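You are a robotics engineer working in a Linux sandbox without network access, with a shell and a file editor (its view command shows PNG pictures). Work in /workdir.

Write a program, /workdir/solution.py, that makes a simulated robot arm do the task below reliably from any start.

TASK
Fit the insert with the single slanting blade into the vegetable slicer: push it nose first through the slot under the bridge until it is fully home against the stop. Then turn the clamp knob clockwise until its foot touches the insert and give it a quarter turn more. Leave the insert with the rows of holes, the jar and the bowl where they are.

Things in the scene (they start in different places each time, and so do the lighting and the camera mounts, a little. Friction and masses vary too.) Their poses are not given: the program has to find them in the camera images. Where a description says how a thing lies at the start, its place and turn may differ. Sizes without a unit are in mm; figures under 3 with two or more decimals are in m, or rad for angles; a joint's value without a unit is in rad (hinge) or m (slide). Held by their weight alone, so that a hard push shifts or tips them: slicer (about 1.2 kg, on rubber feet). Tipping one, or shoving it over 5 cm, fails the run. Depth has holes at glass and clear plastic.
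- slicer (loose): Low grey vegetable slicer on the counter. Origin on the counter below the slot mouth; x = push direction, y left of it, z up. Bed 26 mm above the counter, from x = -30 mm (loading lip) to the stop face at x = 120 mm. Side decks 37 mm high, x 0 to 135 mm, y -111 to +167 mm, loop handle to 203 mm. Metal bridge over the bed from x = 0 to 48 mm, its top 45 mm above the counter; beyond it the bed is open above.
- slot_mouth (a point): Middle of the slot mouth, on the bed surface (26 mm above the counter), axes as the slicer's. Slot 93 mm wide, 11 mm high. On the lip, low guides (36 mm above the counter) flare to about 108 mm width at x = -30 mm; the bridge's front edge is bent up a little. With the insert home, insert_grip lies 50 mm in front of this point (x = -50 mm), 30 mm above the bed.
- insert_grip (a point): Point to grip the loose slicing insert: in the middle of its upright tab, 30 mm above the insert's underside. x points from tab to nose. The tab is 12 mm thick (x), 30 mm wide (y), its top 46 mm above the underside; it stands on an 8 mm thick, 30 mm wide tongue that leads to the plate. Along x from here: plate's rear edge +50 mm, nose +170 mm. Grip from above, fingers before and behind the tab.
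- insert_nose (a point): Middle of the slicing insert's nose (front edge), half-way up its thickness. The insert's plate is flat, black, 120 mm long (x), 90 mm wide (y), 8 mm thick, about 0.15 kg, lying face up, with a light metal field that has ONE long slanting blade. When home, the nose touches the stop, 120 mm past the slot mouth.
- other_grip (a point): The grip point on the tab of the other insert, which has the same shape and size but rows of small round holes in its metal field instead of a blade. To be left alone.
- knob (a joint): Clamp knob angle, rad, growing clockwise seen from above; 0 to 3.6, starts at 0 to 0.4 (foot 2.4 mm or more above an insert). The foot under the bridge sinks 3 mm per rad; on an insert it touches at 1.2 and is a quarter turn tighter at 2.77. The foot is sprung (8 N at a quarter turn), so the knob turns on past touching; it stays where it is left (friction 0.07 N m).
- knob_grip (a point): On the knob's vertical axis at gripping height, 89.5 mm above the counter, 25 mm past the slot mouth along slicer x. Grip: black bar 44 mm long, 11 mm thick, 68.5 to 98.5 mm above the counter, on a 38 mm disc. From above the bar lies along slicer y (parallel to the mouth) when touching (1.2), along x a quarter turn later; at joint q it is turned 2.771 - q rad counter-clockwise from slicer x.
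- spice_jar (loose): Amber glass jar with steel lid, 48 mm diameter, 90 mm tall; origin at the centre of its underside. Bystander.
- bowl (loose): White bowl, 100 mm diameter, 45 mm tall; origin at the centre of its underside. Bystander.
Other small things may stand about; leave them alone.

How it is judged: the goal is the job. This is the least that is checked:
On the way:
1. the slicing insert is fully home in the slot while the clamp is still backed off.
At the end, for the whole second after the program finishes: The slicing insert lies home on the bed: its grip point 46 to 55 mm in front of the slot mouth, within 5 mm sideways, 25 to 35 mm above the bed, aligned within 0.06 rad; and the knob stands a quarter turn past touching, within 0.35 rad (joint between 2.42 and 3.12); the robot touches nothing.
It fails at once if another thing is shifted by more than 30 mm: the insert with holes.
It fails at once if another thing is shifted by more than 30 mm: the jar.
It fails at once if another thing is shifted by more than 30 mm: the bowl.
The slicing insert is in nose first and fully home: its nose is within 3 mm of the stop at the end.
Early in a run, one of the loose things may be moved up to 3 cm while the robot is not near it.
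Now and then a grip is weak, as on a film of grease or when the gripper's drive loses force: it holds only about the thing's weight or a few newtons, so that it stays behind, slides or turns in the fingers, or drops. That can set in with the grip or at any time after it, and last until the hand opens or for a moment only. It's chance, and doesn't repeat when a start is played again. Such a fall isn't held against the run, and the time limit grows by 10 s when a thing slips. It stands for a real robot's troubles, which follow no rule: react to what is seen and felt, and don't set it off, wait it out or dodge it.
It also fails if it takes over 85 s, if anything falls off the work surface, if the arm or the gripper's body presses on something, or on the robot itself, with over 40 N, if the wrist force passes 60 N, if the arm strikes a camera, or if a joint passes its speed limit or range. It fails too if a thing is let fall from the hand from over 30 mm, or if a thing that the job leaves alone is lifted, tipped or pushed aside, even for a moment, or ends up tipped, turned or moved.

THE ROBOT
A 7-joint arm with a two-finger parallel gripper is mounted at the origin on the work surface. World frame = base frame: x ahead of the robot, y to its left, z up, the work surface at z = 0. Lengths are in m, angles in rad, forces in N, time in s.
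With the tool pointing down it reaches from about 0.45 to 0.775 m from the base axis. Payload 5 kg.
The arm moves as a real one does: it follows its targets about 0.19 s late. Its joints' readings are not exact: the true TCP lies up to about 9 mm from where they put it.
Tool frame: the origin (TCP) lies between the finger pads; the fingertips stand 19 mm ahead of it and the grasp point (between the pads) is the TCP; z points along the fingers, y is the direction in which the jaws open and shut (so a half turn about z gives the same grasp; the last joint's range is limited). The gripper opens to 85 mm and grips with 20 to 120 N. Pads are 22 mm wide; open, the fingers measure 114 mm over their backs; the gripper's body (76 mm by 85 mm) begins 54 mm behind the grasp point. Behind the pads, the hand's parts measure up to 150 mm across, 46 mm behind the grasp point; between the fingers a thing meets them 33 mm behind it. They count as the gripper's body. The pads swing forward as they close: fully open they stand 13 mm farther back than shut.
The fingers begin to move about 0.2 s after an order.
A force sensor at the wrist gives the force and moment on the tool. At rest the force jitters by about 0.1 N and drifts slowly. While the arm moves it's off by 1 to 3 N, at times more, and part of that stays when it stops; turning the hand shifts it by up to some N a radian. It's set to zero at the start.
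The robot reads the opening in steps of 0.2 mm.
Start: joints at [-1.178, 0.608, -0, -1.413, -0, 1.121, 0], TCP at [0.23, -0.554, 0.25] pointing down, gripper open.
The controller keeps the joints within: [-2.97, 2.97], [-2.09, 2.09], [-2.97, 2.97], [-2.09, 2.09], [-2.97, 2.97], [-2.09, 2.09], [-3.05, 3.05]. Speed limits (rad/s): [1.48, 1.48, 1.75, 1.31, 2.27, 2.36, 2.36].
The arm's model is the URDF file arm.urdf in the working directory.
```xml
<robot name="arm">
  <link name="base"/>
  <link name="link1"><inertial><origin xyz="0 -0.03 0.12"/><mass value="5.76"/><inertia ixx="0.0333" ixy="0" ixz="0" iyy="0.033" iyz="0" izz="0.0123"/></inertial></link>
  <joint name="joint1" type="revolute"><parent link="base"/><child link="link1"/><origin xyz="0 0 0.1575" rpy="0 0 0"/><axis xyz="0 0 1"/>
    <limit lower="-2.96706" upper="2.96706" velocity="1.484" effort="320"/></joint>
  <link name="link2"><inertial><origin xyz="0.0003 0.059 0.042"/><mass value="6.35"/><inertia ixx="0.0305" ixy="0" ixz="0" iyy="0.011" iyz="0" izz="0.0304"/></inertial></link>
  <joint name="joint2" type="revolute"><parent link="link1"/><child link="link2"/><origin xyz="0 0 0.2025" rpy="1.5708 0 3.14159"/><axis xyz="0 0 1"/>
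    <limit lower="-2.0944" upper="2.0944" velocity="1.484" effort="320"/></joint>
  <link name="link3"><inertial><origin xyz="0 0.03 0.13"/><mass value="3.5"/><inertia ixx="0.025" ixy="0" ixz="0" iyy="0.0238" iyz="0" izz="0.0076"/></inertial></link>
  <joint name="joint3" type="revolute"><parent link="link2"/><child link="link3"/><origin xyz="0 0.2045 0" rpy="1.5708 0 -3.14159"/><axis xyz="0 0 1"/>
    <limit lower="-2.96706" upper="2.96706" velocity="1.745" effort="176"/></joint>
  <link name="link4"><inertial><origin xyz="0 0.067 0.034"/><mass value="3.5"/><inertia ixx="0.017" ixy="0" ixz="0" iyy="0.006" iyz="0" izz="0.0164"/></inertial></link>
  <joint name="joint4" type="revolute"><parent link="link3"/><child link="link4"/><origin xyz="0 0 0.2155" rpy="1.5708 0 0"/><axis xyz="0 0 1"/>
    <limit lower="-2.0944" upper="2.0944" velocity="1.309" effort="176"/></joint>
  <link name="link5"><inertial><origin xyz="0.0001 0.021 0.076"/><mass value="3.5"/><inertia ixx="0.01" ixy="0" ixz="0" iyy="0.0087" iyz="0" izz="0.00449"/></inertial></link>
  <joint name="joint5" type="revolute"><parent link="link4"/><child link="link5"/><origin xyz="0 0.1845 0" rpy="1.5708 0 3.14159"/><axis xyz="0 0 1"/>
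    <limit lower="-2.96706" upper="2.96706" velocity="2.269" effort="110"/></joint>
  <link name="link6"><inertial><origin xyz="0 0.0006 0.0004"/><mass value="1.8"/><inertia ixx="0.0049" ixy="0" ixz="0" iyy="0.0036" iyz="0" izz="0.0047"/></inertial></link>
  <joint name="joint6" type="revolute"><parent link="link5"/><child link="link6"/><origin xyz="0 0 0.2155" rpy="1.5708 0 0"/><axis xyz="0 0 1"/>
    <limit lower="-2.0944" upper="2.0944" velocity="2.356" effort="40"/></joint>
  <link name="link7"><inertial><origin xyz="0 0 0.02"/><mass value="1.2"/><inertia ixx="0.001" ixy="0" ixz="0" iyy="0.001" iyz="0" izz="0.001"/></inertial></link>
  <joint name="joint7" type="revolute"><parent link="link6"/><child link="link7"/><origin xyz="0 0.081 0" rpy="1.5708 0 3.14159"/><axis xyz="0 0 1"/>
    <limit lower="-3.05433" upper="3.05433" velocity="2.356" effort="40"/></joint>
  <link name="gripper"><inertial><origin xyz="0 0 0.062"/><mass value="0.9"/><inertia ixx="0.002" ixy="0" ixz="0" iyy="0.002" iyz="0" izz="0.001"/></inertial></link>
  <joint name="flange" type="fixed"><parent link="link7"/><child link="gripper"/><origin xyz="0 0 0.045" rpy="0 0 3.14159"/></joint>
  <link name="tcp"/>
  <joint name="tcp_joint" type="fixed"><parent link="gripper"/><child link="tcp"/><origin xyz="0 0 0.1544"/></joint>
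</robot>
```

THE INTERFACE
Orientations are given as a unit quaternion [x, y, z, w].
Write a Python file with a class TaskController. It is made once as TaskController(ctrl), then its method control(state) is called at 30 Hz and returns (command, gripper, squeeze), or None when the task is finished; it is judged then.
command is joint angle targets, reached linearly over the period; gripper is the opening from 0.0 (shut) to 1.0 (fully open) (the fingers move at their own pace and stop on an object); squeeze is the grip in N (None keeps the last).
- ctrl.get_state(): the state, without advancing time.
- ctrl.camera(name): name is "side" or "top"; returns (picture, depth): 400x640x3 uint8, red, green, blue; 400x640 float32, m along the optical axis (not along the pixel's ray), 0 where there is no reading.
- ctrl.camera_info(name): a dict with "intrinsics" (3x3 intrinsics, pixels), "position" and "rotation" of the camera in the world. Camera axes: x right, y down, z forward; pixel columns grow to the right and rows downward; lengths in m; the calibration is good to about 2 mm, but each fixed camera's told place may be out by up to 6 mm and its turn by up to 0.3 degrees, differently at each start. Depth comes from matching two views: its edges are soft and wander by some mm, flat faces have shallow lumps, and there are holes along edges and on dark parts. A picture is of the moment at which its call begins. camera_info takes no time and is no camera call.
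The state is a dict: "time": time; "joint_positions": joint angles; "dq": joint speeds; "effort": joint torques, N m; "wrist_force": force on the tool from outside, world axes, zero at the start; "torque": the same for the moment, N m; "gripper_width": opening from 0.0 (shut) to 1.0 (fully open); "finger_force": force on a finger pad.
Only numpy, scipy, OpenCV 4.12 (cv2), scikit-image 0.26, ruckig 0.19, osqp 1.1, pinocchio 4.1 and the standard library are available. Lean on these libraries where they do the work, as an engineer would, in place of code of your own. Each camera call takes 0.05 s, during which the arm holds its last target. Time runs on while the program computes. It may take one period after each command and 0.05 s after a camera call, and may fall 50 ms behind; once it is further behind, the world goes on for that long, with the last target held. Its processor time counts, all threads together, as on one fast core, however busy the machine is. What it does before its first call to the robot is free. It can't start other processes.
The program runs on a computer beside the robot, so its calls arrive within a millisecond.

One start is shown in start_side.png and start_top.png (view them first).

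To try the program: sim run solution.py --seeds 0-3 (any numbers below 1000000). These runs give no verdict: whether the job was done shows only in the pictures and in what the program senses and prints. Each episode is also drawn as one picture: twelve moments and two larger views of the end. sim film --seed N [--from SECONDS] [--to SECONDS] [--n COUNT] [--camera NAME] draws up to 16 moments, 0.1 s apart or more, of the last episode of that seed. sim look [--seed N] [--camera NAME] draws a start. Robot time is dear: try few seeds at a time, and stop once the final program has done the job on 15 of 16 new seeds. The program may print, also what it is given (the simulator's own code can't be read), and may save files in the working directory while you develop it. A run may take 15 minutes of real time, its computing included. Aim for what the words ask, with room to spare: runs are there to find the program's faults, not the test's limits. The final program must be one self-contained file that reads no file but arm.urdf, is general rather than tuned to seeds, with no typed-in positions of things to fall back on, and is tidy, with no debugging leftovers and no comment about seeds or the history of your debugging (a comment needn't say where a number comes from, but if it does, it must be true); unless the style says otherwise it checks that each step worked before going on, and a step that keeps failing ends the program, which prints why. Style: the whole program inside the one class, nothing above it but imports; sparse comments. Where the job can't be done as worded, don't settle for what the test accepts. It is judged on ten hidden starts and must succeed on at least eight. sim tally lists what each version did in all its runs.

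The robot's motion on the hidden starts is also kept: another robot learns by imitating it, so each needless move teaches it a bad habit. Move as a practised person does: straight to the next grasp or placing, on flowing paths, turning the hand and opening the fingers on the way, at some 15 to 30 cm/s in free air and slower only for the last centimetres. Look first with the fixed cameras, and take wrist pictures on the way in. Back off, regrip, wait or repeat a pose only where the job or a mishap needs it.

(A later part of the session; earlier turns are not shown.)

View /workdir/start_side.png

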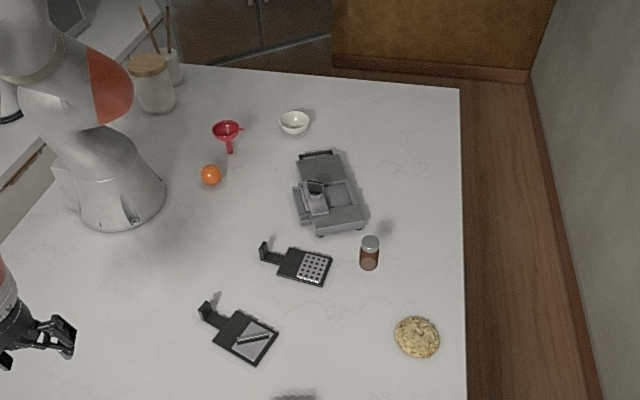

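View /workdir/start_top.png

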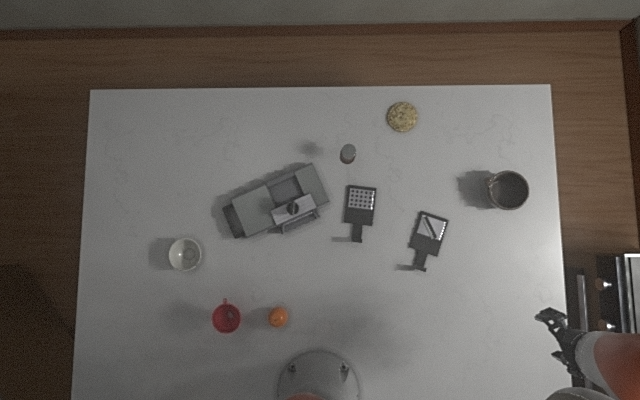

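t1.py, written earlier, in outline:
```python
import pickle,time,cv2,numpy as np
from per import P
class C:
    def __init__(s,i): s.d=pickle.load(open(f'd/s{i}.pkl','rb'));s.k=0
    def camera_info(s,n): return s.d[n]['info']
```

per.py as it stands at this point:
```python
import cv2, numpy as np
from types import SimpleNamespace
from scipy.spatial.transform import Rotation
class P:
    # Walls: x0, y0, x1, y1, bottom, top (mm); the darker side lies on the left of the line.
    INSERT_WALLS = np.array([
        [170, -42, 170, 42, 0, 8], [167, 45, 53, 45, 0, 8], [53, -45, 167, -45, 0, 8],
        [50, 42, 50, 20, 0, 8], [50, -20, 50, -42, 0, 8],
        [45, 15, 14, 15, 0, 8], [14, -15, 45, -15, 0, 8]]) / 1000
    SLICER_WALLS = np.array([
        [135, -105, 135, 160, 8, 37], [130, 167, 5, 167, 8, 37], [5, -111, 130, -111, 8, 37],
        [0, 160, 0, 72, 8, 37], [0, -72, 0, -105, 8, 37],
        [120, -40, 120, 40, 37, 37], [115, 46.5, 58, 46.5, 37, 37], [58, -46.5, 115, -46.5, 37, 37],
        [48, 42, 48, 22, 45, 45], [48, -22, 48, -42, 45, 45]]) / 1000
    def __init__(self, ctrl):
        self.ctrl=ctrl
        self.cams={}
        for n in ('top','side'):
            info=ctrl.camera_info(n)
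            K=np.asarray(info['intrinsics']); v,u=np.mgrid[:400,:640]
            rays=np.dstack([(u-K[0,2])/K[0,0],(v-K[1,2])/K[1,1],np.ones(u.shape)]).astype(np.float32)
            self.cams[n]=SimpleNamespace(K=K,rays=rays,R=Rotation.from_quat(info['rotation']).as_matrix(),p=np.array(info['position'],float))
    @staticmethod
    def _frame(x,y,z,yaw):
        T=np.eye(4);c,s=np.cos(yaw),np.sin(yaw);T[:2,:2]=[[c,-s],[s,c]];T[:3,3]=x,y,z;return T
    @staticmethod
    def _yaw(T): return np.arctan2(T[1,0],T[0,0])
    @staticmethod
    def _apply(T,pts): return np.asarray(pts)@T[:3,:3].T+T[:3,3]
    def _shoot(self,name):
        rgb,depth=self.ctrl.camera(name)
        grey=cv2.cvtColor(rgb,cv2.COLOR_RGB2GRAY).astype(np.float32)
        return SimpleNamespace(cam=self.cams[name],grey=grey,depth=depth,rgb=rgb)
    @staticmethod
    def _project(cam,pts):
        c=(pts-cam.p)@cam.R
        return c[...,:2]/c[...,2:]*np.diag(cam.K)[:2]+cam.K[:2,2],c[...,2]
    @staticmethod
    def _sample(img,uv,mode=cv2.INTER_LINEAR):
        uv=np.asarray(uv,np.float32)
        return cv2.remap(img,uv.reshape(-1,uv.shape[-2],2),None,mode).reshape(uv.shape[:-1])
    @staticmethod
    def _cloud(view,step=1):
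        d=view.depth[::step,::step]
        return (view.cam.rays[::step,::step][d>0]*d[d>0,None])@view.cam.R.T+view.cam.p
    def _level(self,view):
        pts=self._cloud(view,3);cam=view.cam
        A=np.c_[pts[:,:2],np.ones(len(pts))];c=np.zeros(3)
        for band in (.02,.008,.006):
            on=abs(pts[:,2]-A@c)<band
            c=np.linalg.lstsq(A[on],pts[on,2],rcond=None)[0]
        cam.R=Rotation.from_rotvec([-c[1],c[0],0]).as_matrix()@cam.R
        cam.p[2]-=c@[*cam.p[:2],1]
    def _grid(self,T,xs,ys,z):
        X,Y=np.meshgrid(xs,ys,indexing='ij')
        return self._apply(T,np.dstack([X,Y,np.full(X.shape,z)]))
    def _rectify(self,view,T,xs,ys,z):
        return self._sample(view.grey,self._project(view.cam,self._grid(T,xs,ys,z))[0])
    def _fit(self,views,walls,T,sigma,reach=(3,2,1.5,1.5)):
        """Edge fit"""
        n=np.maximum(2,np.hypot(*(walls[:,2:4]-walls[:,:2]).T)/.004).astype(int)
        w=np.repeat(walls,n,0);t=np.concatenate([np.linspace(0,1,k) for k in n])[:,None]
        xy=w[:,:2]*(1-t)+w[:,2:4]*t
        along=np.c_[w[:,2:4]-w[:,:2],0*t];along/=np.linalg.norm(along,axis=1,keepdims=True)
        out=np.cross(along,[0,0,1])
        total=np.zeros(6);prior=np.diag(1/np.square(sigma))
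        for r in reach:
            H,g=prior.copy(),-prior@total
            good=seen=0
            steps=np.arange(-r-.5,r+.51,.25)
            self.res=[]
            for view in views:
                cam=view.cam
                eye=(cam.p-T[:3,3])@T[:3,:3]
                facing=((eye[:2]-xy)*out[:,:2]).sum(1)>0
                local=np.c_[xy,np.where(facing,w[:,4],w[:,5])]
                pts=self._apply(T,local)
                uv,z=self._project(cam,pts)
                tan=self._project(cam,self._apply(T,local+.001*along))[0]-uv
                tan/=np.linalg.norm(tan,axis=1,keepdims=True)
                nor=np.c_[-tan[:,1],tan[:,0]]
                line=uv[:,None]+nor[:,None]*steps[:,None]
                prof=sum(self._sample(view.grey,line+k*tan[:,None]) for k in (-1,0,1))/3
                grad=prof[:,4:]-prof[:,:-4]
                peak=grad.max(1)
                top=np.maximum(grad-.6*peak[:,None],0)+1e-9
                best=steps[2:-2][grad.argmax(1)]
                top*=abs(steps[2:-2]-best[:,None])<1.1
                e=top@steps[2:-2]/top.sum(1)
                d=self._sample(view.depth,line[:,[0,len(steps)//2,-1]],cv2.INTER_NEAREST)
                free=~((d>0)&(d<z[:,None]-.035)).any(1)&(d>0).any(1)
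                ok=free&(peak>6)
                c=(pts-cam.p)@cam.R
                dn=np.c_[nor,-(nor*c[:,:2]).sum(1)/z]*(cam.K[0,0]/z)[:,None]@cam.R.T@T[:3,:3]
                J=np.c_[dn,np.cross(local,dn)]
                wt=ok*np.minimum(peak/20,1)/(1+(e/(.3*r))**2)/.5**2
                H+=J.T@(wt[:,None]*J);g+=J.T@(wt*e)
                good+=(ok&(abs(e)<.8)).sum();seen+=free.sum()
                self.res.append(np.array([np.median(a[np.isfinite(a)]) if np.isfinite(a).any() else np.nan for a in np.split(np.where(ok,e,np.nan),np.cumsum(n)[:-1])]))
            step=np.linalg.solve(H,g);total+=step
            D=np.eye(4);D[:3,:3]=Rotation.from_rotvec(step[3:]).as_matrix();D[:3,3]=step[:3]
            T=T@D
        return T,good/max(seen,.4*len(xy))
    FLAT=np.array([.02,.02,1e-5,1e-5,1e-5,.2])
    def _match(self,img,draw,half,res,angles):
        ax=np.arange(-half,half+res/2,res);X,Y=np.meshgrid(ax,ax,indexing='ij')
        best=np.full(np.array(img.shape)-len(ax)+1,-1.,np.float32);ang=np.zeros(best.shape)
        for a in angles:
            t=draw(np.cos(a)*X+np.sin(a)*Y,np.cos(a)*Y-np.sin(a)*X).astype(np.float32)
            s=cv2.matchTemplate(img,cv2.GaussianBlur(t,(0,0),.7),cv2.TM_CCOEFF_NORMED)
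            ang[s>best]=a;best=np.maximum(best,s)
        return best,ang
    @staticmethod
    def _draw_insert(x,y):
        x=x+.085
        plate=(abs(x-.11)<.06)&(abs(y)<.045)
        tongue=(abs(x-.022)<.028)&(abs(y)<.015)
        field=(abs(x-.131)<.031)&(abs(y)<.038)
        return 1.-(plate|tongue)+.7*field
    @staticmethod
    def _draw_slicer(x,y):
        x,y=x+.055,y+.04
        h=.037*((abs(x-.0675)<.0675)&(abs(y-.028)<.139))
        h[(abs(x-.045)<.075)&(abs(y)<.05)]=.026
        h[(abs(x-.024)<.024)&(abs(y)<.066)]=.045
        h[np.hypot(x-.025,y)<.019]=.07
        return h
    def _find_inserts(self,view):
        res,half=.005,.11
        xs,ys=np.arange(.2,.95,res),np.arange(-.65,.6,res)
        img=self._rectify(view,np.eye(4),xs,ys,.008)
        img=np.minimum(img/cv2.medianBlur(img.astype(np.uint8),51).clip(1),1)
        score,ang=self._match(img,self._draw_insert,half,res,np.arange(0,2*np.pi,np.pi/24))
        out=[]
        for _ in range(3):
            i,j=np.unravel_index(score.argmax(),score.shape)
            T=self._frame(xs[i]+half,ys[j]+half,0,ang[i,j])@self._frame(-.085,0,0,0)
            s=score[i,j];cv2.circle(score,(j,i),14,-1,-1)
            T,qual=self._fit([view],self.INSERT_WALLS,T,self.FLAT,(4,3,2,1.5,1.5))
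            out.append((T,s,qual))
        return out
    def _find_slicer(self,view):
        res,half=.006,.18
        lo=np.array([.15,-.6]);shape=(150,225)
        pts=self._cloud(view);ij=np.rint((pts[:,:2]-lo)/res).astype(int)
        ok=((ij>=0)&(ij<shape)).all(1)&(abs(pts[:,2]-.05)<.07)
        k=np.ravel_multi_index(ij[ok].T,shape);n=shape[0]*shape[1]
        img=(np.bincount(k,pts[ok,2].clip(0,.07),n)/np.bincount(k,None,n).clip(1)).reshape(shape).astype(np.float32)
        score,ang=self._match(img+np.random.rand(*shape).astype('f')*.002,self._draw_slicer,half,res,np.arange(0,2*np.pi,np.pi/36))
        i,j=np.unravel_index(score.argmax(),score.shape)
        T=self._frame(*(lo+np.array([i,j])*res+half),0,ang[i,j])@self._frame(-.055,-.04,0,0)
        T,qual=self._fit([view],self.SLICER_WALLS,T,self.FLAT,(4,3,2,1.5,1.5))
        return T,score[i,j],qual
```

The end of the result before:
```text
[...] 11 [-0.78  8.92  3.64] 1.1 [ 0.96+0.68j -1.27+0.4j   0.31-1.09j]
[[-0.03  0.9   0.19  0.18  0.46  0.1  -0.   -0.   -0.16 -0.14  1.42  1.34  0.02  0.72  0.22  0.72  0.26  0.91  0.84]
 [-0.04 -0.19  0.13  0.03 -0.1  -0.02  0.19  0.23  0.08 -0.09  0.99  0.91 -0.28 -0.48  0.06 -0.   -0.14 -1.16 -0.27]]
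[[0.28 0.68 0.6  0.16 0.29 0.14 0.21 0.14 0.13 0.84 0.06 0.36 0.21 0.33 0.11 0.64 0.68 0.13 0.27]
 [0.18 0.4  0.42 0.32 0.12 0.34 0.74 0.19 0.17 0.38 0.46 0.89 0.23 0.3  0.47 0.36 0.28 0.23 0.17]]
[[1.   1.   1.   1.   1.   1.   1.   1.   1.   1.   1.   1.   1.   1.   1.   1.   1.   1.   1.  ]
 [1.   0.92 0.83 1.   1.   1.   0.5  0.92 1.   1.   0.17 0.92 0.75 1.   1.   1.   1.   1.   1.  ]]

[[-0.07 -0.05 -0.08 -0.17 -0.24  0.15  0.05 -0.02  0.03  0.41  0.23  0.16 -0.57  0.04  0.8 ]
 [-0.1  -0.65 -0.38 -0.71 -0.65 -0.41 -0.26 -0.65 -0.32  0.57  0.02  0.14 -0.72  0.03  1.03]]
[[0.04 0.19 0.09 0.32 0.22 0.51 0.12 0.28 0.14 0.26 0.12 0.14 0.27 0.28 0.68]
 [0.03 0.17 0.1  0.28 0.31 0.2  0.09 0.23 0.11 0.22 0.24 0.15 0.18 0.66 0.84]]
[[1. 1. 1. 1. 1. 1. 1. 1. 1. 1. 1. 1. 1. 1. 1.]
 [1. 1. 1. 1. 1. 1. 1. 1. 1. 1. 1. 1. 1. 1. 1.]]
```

```bash
cd /workdir; python - <<'E'
s=open('per.py').read()
a=s.index('    INSERT_WALLS');b=s.index('    def __init__')
s=s[:a]+'''    INSERT_WALLS = np.array([
        [170, -42, 170, 42, 0, 8], [167, 45, 53, 45, 0, 8], [53, -45, 167, -45, 0, 8],
        [50, 42, 50, 20, 0, 8], [50, -20, 50, -42, 0, 8],
        [45, 15, 14, 15, 0, 8], [14, -15, 45, -15, 0, 8],
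        [160.5, 34, 160.5, -34, 8, 8], [104, 37, 157, 37, 8, 8]]) / 1000
    SLICER_WALLS = np.array([
        [135, -105, 135, 160, 37, 37], [120, -40, 120, 40, 37, 37],
        [115, 46, 58, 46, 37, 37], [58, -46.5, 115, -46.5, 37, 37],
        [48, 42, 48, 22, 45, 45], [48, -22, 48, -42, 45, 45], [0.5, -45, 0.5, 45, 45, 45],
        [5, 66, 44, 66, 45, 45], [44, -66, 5, -66, 45, 45],
        [4, 72, 4, 160, 37, 37], [4, -105, 4, -72, 37, 37],
        [20, 164, 115, 164, 37, 37], [115, 203, 20, 203, 20, 28]]) / 1000
'''+s[b:]
s=s.replace('''        T,qual=self._fit([view],self.SLICER_WALLS,T,self.FLAT,(4,3,2,1.5,1.5))
        return T,score[i,j],qual''','''        self.Td=T=self._fit_heights(pts,T)
        T,qual=self._fit([view],self.SLICER_WALLS,T,self.FLAT,(1.5,1.5,1.5))
        return T,score[i,j],qual
    def _fit_heights(self,pts,T):
        res=.002;ax=np.arange(-.2,.2,res);X,Y=np.meshgrid(ax,ax,indexing='ij')
        m=cv2.GaussianBlur(self._draw_slicer(X,Y).astype(np.float32),(0,0),1.5)
        gx,gy=np.gradient(m,res)
        C=T@self._frame(.055,.04,0,0)
        loc=self._apply(np.linalg.inv(C),pts);pts=pts[(abs(loc[:,:2])<[.11,.18]).all(1)&(loc[:,2]<.08)]
        for _ in range(8):
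            loc=self._apply(np.linalg.inv(C),pts);uv=((loc[:,1::-1]+.2)/res)[None]
            h,a,b=(self._sample(i,uv)[0] for i in (m,gx,gy))
            e=h-loc[:,2];J=np.c_[a,b,b*loc[:,0]-a*loc[:,1]];w=1/(1+(e/.008)**2)
            d=np.linalg.solve(J.T@(w[:,None]*J),J.T@(w*e))
            C=C@self._frame(d[0],d[1],0,d[2])
        return C@self._frame(-.055,-.04,0,0)''')
s=s.replace("        h[np.hypot(x-.025,y)<.019]=.07","        h[np.hypot(x-.025,y)<.019]=.07\n        h[(abs(x+.015)<.015)&(abs(abs(y)-.055)<.005)]=.036")
open('per.py','w').write(s)
E
cat > t3.py <<'E'
from t1 import *
import warnings;warnings.simplefilter('ignore')
RS=[]
for i in range(12):
  for k in (0,2):
    c=C(i);c.k=k;p=P(c);vs=p._shoot('top'),p._shoot('side');[p._level(v) for v in vs]
    S,s,q=p._find_slicer(vs[0]);RS.append(p.res[0]);ins=[a for a in p._find_inserts(vs[0]) if a[2]>.6]
    f=lambda T:np.array([T[0,3]*1e3,T[1,3]*1e3,p._yaw(T)*1e3])
    S2,q2=p._fit([vs[1]],p.SLICER_WALLS[[0,1,2,4,5,6,8,12]],S,p.FLAT,(4,3,2,1.5,1.5))
    dd=[p._yaw(p._fit([vs[1]],p.INSERT_WALLS,T,p.FLAT,(4,3,2,1.5,1.5))[0])-p._yaw(T) for T,_,_ in ins]
    print(i,f(S),'%.2f %.2f'%(q,q2),'depth',f(np.linalg.inv(S)@p.Td),'side',f(S2)-f(S),np.array(dd)*1e3)
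print(np.nanmedian(RS,0),np.nanstd(RS,0),sep='\n')
E
python t3.py
```

```text
0 [594.85 157.   -48.79] 0.97 0.99 depth [1.65 1.87 2.62] side [-1.87 -7.69  8.56] [ 2.23 10.16]
0 [595.16 156.83 -46.98] 0.97 0.97 depth [1.74 1.73 7.24] side [-2.24 -6.89  5.6 ] [ 2.7  10.05]
1 [617.98 113.02 426.03] 0.95 1.00 depth [ 2.49  1.46 -7.27] side [ 6.34 -3.49  0.66] [1.3  0.97]
1 [617.72 113.31 425.82] 0.95 1.00 depth [ 1.98  0.87 -0.98] side [ 6.56 -4.26  1.19] [ 0.37 -0.13]
2 [601.92 168.58  -7.32] 0.99 0.87 depth [1.15 1.29 6.16] side [-2.71 -1.43  8.66] [4.72 4.75]
2 [602.18 168.74  -7.06] 1.00 0.89 depth [ 0.76  0.02 10.47] side [-2.99 -1.49  9.8 ] [6.45 7.62]
3 [601.37 277.81  85.97] 0.94 1.00 depth [1.01 1.26 3.75] side [-4.11 -7.81 12.85] [11.19  8.7 ]
3 [601.39 277.7   85.12] 0.96 1.00 depth [0.91 2.13 2.55] side [-4.47 -7.83 13.55] [ 9.29 11.04]
4 [580.64 185.55 -13.09] 0.93 0.89 depth [ 0.26  2.1  -2.3 ] side [-0.98 -6.65  8.94] [ 8.44 11.4 ]
4 [581.1  185.44 -14.31] 0.95 0.88 depth [ 0.28  2.17 -7.83] side [-1.55 -6.43  8.82] [ 7.78 11.58]
5 [665.21 129.81 226.32] 0.82 0.94 depth [0.18 2.53 5.64] side [ 0.02  0.44 18.42] [-3.33  1.56]
5 [665.12 129.76 226.09] 0.83 0.94 depth [ 0.55  1.8  10.29] side [-0.16  0.43 19.72] [-1.98  2.92]
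6 [613.09 241.28 336.62] 0.98 0.98 depth [0.93 2.22 0.42] side [-0.46 -3.16 13.06] [6.75 4.71]
6 [613.42 241.26 336.29] 0.97 0.99 depth [1.09 1.68 0.32] side [-0.83 -3.64 14.74] [5.77 3.04]
7 [631.84 209.55  64.  ] 0.95 0.90 depth [1.31 2.4  1.5 ] side [1.95 2.07 7.87] [8.15 2.7 ]
7 [632.03 209.37  64.13] 0.93 0.88 depth [1.66 1.58 4.91] side [1.57 2.5  7.77] [8.26 3.71]
8 [607.53 261.41 142.49] 0.93 0.96 depth [1.55 2.77 4.16] side [ 3.93 -3.39 -1.53] [-4.31 -8.93]
8 [607.68 261.42 142.39] 0.94 0.99 depth [ 0.81  3.33 -4.21] side [ 4.17 -3.49 -1.8 ] [-4.95 -7.8 ]
9 [680.66 167.82 324.99] 0.82 0.54 depth [0.18 0.5  7.69] side [8.3  2.47 1.53] [13.    2.98]
9 [680.93 167.8  324.98] 0.81 0.58 depth [0.45 0.39 8.75] side [8.3  2.78 3.97] [13.77  4.12]
10 [693.49  68.77  15.53] 1.00 0.94 depth [1.2  2.11 3.76] side [-2.63  8.27 13.16] [7.46 8.37]
10 [693.64  68.76  16.79] 0.97 0.93 depth [1.24 2.04 3.31] side [-2.98  8.33 12.66] [ 8.81 10.46]
11 [671.11  70.34 -38.27] 1.00 0.87 depth [1.54 0.97 1.92] side [ 3.97 -2.01  4.45] [8.94 4.25]
11 [670.64  70.02 -37.52] 1.00 0.85 depth [1.29 1.65 1.56] side [ 4.42 -1.91  6.71] [7.52 4.48]
[-0.14  0.03  0.53  0.22  0.2   0.1  -0.08 -0.01  0.13  0.5   0.63  0.05 -0.36]
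[0.31 0.18 0.22 0.13 0.21 0.14 0.08 0.12 0.2  0.26 0.32 0.14 0.12]
```

```bash
cd /workdir; cat > x1_body.py <<'E'
import pinocchio as pin, pickle, time
class TaskController(P):
    def __init__(self,ctrl):
        self.model=pin.buildModelFromUrdf('arm.urdf');self.data=self.model.createData();self.tcp=self.model.getFrameId('tcp')
        super().__init__(ctrl)
        self.st=ctrl.get_state();self.q=np.array(self.st['joint_positions'])
        self.R0=np.array([[0,1,0],[1,0,0],[0,0,-1.]])
        T=self._fk(self.q);y=self._yaw(T);print(T,y,self.q[0]-np.pi/2)
        if np.cos(y-self.q[0]+np.pi/2)<0: self.R0=np.array([[0,-1,0],[-1,0,0],[0,0,-1.]])
        T=self._fk(self.q);print(self.R0)
        self.pose=np.r_[T[:3,3],self._yaw(T),0,0];self.moves=[];self.open=1;self.sq=60
        self.job=self._job();self.log=[];self.pics={};self.tag=''
    def _fk(self,q):
        pin.framesForwardKinematics(self.model,self.data,np.asarray(q));T=self.data.oMf[self.tcp].homogeneous.copy();T[:3,:3]=T[:3,:3]@self.R0.T;return T
    def _ik(self,pose):
        goal=pin.SE3(Rotation.from_euler('ZYX',pose[3:]).as_matrix()@self.R0,pose[:3].copy());q=self.q.copy();u=[0,1,3,4,5,6]
        for _ in range(4):
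            J=pin.computeFrameJacobian(self.model,self.data,q,self.tcp)[:,u];pin.framesForwardKinematics(self.model,self.data,q)
            e=pin.log6(self.data.oMf[self.tcp].actInv(goal)).vector
            q[u]+=np.linalg.solve(J.T@J+1e-6*np.eye(6),J.T@e)
        return q
    def _goal(self): return self.pose+sum(d*(1-self._ease(t/T)) for d,t,T in self.moves)
    @staticmethod
    def _ease(s): s=min(max(s,0),1);return s**3*(10-15*s+6*s*s)
    def _go(self,d,T,delay=0): self.moves.append([np.array(d,float),-delay,T])
    def _wait(self,t=0):
        while self.moves: yield
        for _ in range(int(t*30)): yield
    def snap(self,k):
        self.pics[k]=dict(q=self.ctrl.get_state()['joint_positions'],w=self.st['gripper_width']);r=[]
        for n in('top','side'):
            v=self._shoot(n);self.pics[k][n]=(v.rgb,v.depth);r.append(v)
        return r
    def control(self,st):
        self.st=st;self.hand=self._fk(st['joint_positions'])
        try: next(self.job)
        except StopIteration:
            pickle.dump(dict(log=self.log,pics=self.pics,cams={n:(c.K,c.R,c.p) for n,c in self.cams.items()},S=self.S),open('d/x%d.pkl'%time.time_ns(),'wb'));return None
        for m in self.moves:
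            self.pose=self.pose+m[0]*(self._ease((m[1]+1/30)/m[2])-self._ease(m[1]/m[2]));m[1]+=1/30
        self.moves=[m for m in self.moves if m[1]<m[2]]
        self.q=self._ik(self.pose)
        self.log.append((self.tag,st,self.pose.copy(),self.hand))
        return self.q,self.open,self.sq
    def _job(self):
        top,side=self.snap('0');self._level(top);self._level(side)
        self.S=S=self._find_slicer(top)[0];ins=[a[0] for a in self._find_inserts(top) if a[2]>.6]
        def blade(T):
            xs,ys=np.arange(.105,.156,.002),np.arange(-.031,.032,.002);X,Y=np.meshgrid(xs,ys,indexing='ij')
            return np.corrcoef(self._rectify(top,T,xs,ys,.008).ravel(),-1.*(abs(X-.1315-Y)<.005).ravel())[0,1]
        print([blade(T) for T in ins]);I=max(ins,key=blade)
        self.tag='app';self.open=.55
        g=np.r_[I[:2,3],.09,self._yaw(I),0,0];self._go(g-self.pose,2.4)
        yield from self._wait(.4);top,side=self.snap('hover')
        I,q=self._fit([top],self.INSERT_WALLS,I,self.FLAT);print('relook',q)
        self.tag='down';self._go(np.r_[I[:2,3],.035,self._yaw(I),0,0]-self.pose,.8);yield from self._wait(.3);self.snap('low')
        self.tag='close';self.open=0;yield from self._wait(1.);top,side=self.snap('closed')
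        I,q=self._fit([top],self.INSERT_WALLS,I,self.FLAT,(4,3,2,1.5));G=np.linalg.inv(self.hand)@I;print('G',q,G[:3,3],self._yaw(G))
        self.tag='carry'
        N=S@self._frame(-.185,0,.045,0)@np.linalg.inv(G);g=np.r_[N[:3,3],self._yaw(N),0,0]
        d=g-self.pose;self._go([0,0,.065,0,0,0],.8);self._go(d*[1,1,0,1,1,1],2.2,.4);self._go([0,0,d[2]-.065,0,0,0],.8,2.)
        yield from self._wait(.4);top,side=self.snap('pre')
        S,q=self._fit([top],self.SLICER_WALLS,S,self.FLAT,(2,1.5));print('S',q);self.S=S
        I,q=self._fit([top],self.INSERT_WALLS,self.hand@G,self.FLAT,(3,2,1.5));G=np.linalg.inv(self.hand)@I;print('G',q,G[:3,3],self._yaw(G))
        N=S@self._frame(-.185,0,.033,0)@np.linalg.inv(G);self._go(np.r_[N[:3,3],self._yaw(N),0,0]-self.pose,.6);yield from self._wait(.3)
        self.tag='touch';f0=self.st['wrist_force'].copy();z0=self.pose[2]
        while self.st['wrist_force'][2]-f0[2]<3 and self.pose[2]>z0-.016:
            self.pose[2]-=.006/30;yield
        print('touch',self.hand[2,3]+G[2,3]);yield from self._wait(.4);self.snap('touch')
        self.pose[2]=max(self.hand[2,3]+.001,.026-G[2,3]);yield from self._wait(.4)
        self.tag='push';Rs=S[:3,:3];p0=self.pose.copy();n=0
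        while n<400:
            f=(self.st['wrist_force']-f0)@Rs;x=(self.pose[:3]-p0[:3])@Rs[:,0];n+=1
            if f[0]<-6 or x>.145: break
            v=np.r_[.03 if .035<x<.12 else .012,.001*(f[1:]-f[1:].clip(-1.5,1.5))]
            self.pose[:3]+=Rs@v/30;yield
        print('x',x);self.tag='home';yield from self._wait(.4);self.snap('home')
        self.open=.45;yield from self._wait(.6)
        self.tag='up';self._go([0,0,.075,0,0,0],.8);yield from self._wait(.3);self.snap('up')
        k=self.pose[:3]+Rs[:,0]*.075;g=np.r_[k,self._yaw(S)+1.0,0,0];self._go(g-self.pose,1.2);yield from self._wait(.3);self.snap('overknob')
        self.tag='kdown';self._go([0,0,.096-self.pose[2],0,0,0],.8);yield from self._wait(.3)
        self.tag='kclose';f0=self.st['wrist_force'].copy();self.open=0;self.sq=30
        def comply():
            f=(self.st['wrist_force']-f0)[:2];self.pose[:2]+=.001*(f-f.clip(-2,2))/30
        for _ in range(30): comply();yield
        self.tag='turn';self._go([0,0,0,-2.571,0,0],3.)
        while self.moves: comply();yield
        yield from self._wait(.3);self.snap('turned')
        self.open=.45;yield from self._wait(.6);self.tag='end';self._go([0,0,.06,0,0,0],.8);yield from self._wait(.3);self.snap('end')
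E
cat per.py x1_body.py > x1.py; sim run x1.py --seeds 0-2; ls d pics
```

```text
seed 0: ran (32.02 s, 0.05 s of it while the program computed)
  peaks (forces smoothed over 0.04 s; joint_speed as a share of its limit): {'wrist_N': 9.72, 'joint_speed': 0.75}
  printed:
    [[-9.23842229e-01  3.82773480e-01 -1.92746035e-06  2.29659636e-01]
     [-3.82773480e-01 -9.23842229e-01 -4.81685635e-06 -5.54294567e-01]
     [-3.62443413e-06 -3.71223460e-06  1.00000000e+00  2.50320090e-01]
     [ 0.00000000e+00  0.00000000e+00  0.00000000e+00  1.00000000e+00]] -2.748796103506625 -2.748797906134407
    [[ 0.  1.  0.]
     [ 1.  0.  0.]
     [ 0.  0. -1.]]
    [np.float64(-0.0751402768539943), np.float64(0.6147755861552779)]
    relook 0.9565217391304348
    G 0.8888888888888888 [-0.00288145  0.00119781 -0.0351371 ] -0.026642994464313403
    S 0.975
    G 0.48314606741573035 [-0.00010995 -0.00840519 -0.03514262] 0.00232930097125187
    touch 0.02768019391802188
    x 0.14500000000000082
seed 1: ran (32.2 s)
  peaks (forces smoothed over 0.04 s; joint_speed as a share of its limit): {'wrist_N': 11.82, 'joint_speed': 0.71}
  printed:
    [[-9.23840957e-01  3.82776549e-01  2.43821694e-06  2.29658487e-01]
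     [-3.82776549e-01 -9.23840957e-01 -1.25998605e-05 -5.54292318e-01]
     [-2.57040648e-06 -1.25735595e-05  1.00000000e+00  2.50318324e-01]
     [ 0.00000000e+00  0.00000000e+00  0.00000000e+00  1.00000000e+00]] -2.7487927805284964 -2.748795961537926
    [[ 0.  1.  0.]
     [ 1.  0.  0.]
     [ 0.  0. -1.]]
    [np.float64(0.5850539674338986), np.float64(-0.046552831442929016)]
    relook 1.0
    G 1.0 [-0.00885828 -0.00029707 -0.03516517] 0.0022863426333709666
    S 0.9458333333333333
    G 0.9342105263157895 [-0.00700364  0.00025822 -0.03516583] -0.01759029983092043
    touch 0.026502556894437646
    x 0.14539999999999914
seed 2: ran (23.76 s, 0.06 s of it while the program computed)
  peaks (forces smoothed over 0.04 s; joint_speed as a share of its limit): {'wrist_N': 12.53, 'joint_speed': 0.67}
  printed:
    [[-9.23839705e-01  3.82779569e-01  3.48938186e-06  2.29660221e-01]
     [-3.82779569e-01 -9.23839705e-01 -1.20261704e-05 -5.54291981e-01]
     [-1.37974279e-06 -1.24459178e-05  1.00000000e+00  2.50318916e-01]
     [ 0.00000000e+00  0.00000000e+00  0.00000000e+00  1.00000000e+00]] -2.7487895117196652 -2.7487933441145467
    [[ 0.  1.  0.]
     [ 1.  0.  0.]
     [ 0.  0. -1.]]
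    [np.float64(-0.10886625219322049), np.float64(0.6367287507843049)]
    relook 0.8924731182795699
    G 0.8888888888888888 [-0.00326566 -0.00026745 -0.03515934] -0.005545011973678531
    S 0.05531914893617021
    G 0.8735632183908046 [-0.0017605  -0.00274647 -0.03516042] -0.00781989799529383
    touch 0.03174189833497436
    x 0.0023999999999999534
seed 0 drawn, picture: /workdir/pics/film_15_0.png
seed 1 drawn, picture: /workdir/pics/film_15_1.png
seed 2 drawn, picture: /workdir/pics/film_15_2.png
3 run
d:
s0.pkl
s1.pkl
s10.pkl
s11.pkl
s2.pkl
s3.pkl
s4.pkl
s5.pkl
s6.pkl
s7.pkl
s8.pkl
s9.pkl
x1799216635060871623.pkl
x1799216646767373315.pkl
x1799216649159079707.pkl

pics:
film_15_0.png
film_15_1.png
film_15_2.png
```

```bash
cd /workdir; i=0; for f in $(ls d/x1*.pkl); do mv $f d/y$i.pkl; i=$((i+1)); done
cat > v2.py <<'E'
import pickle,cv2,numpy as np,sys
import pinocchio as pin
m=pin.buildModelFromUrdf('arm.urdf');da=m.createData()
def fk(q): pin.framesForwardKinematics(m,da,np.asarray(q));return da.oMf[m.getFrameId('tcp')].homogeneous.copy()
if __name__=='__main__':
  d=pickle.load(open(f'd/y{sys.argv[1]}.pkl','rb'));t=[]
  for k in sys.argv[2:]:
    s=d['pics'][k];T=fk(s['q']);col=[]
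    for n in('top','side'):
        K,R,p=d['cams'][n];c=(T[:3,3]+[.04,0,.02]-p)@R;u,v=(c[:2]/c[2]*K[0,0]+K[:2,2]).astype(int)
        im,z=s[n];cr=lambda a:cv2.getRectSubPix(a,(125,125),(int(u),int(v)))
        a=cv2.resize(cv2.convertScaleAbs(cr(im)[:,:,::-1],alpha=1.5),None,fx=4,fy=4,interpolation=cv2.INTER_CUBIC)
        c=(T[:3,3]-p)@R;w=(c[:2]/c[2]*K[0,0]+K[:2,2]-[u,v]+62.5)*4;cv2.circle(a,tuple(w.astype(int)),3,(0,0,255),-1);cv2.putText(a,k,(5,20),0,.7,(0,255,255),2)
        col.append(a)
    zz=cr(z);h=cv2.applyColorMap(np.clip((zz-c[2]+.15)/.25*255,0,255).astype('uint8'),cv2.COLORMAP_TURBO);h[zz==0]=0;col.append(cv2.resize(h,None,fx=4,fy=4,interpolation=0))
    t.append(np.vstack(col))
  cv2.imwrite(f'a{sys.argv[1]}.png',np.hstack(t))
E
python v2.py 0 hover closed pre home; python v2.py 1 pre up overknob end;python v2.py 2 hover pre touch home; python -c "import matplotlib"
```

View /workdir/a0.png

View /workdir/a1.png

View /workdir/pics/film_15_2.png

```text
Traceback (most recent call last):
  File "<string>", line 1, in <module>
    import matplotlib
ModuleNotFoundError: No module named 'matplotlib'
```

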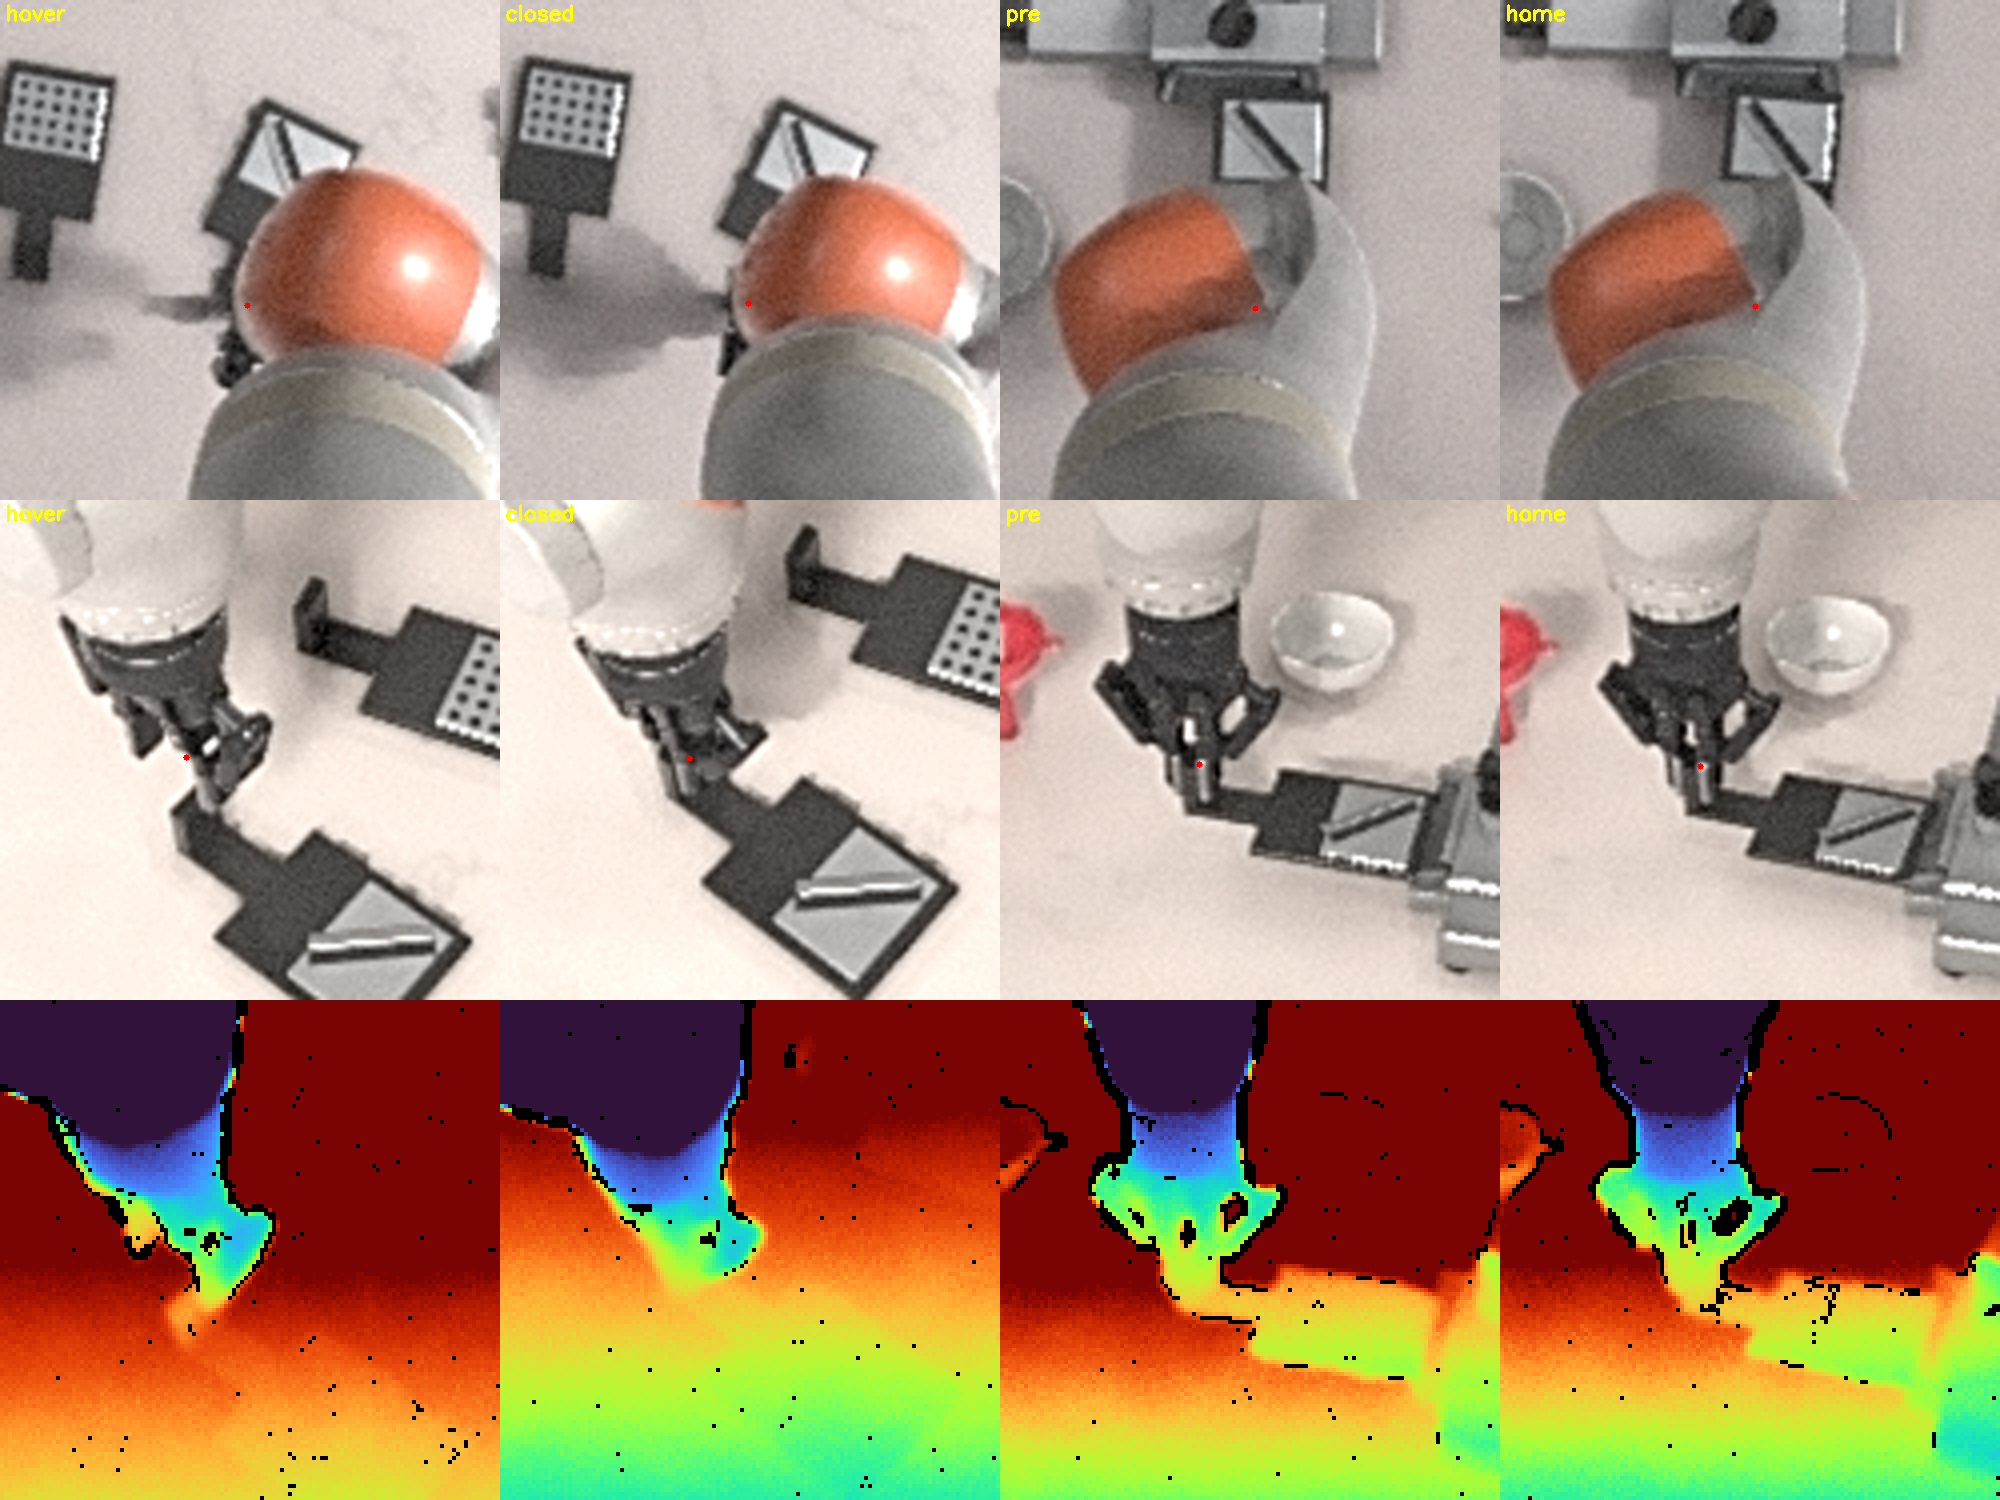

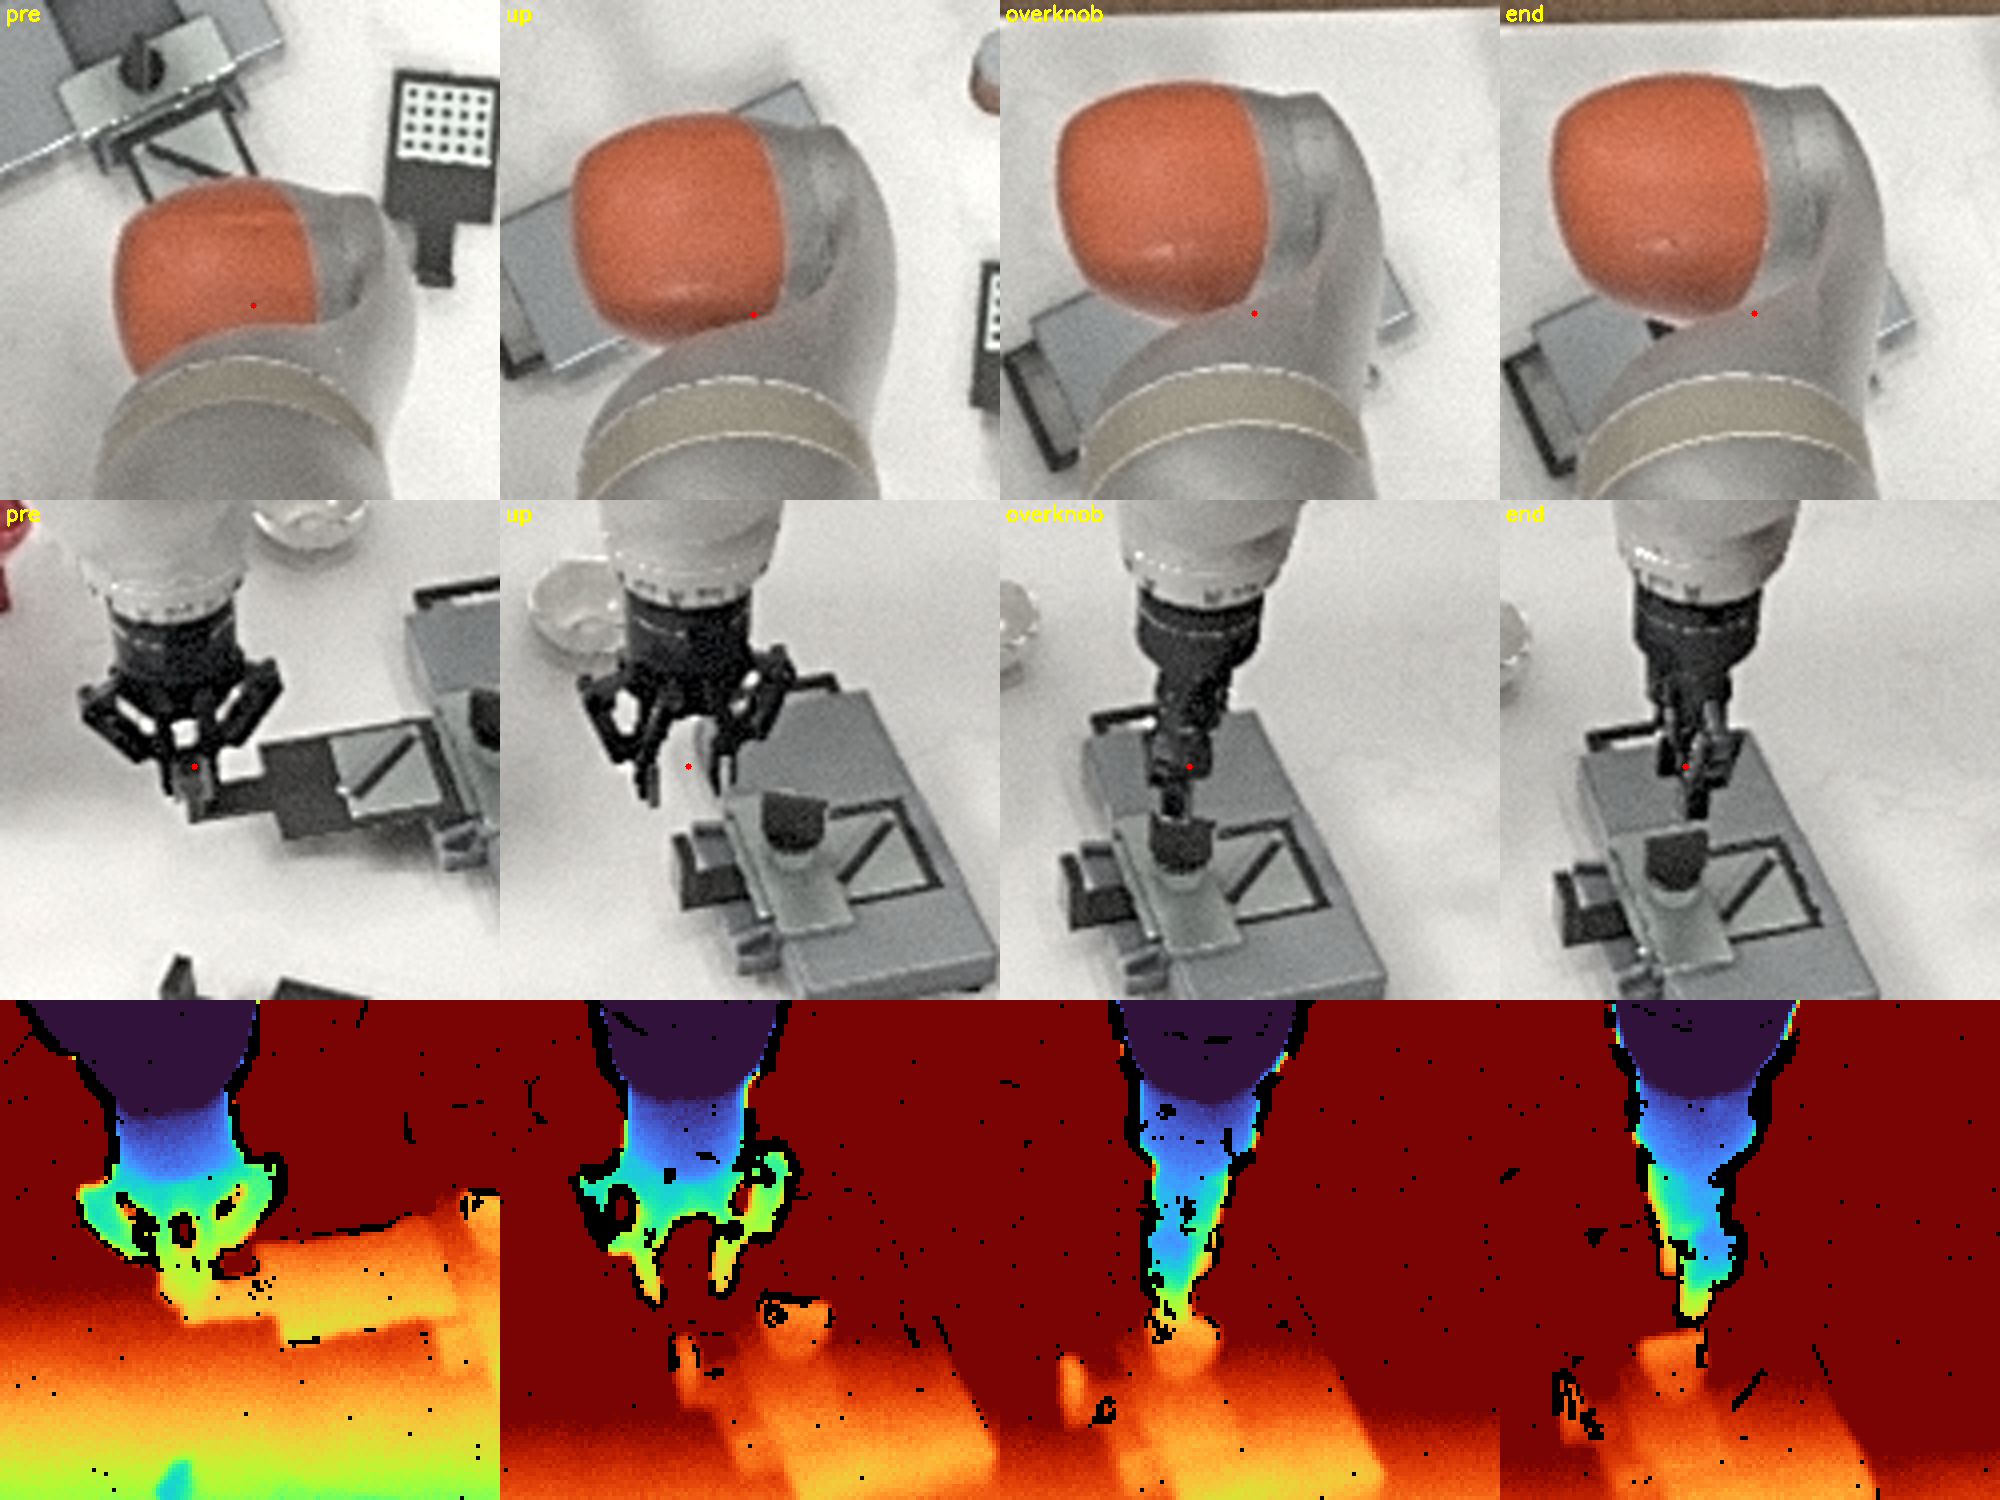

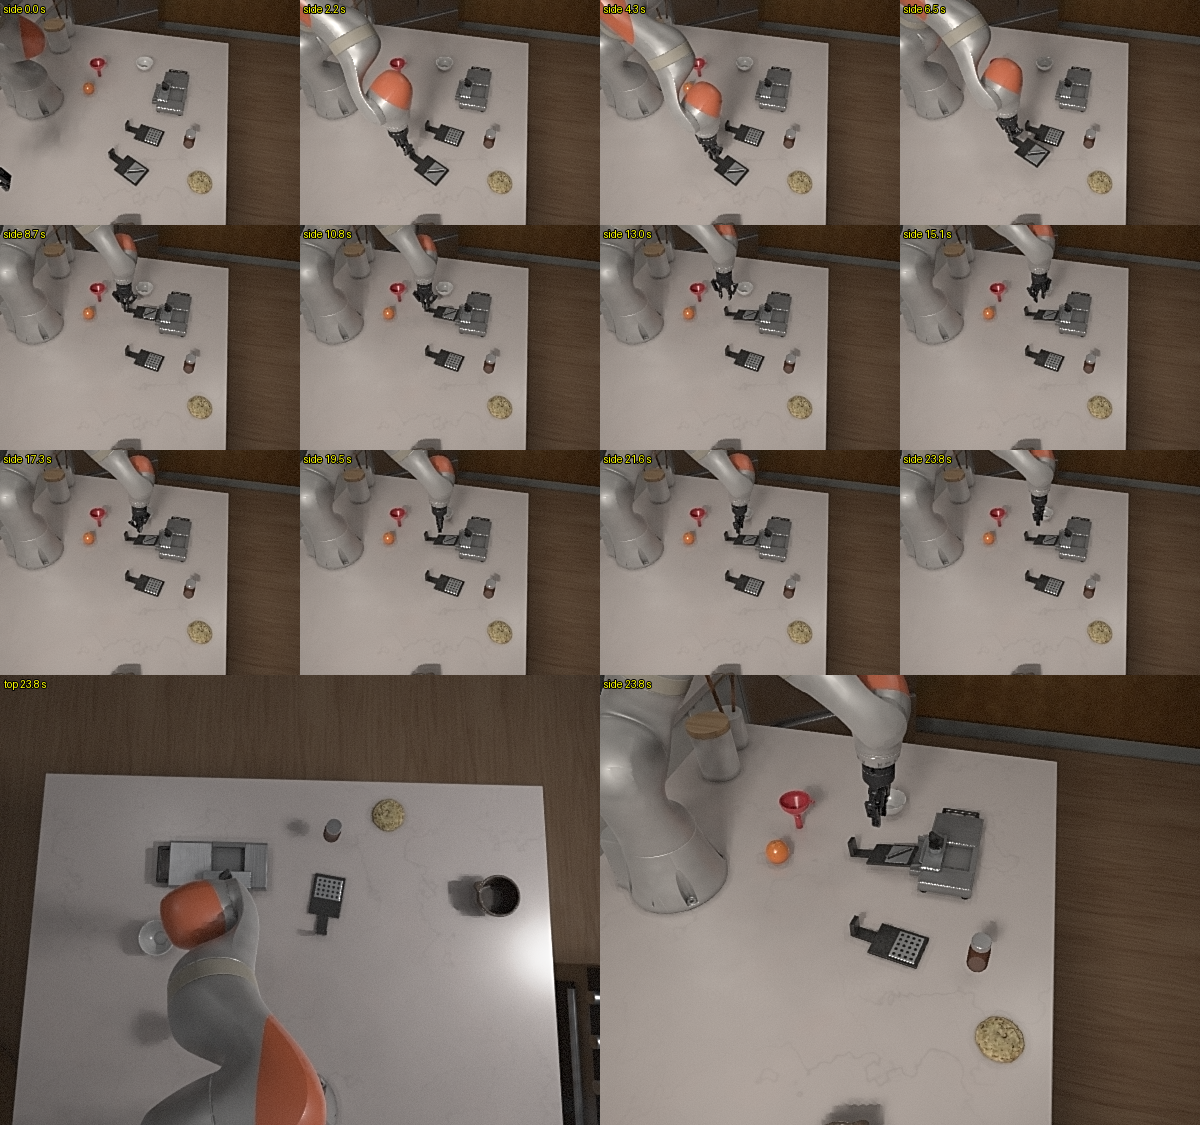

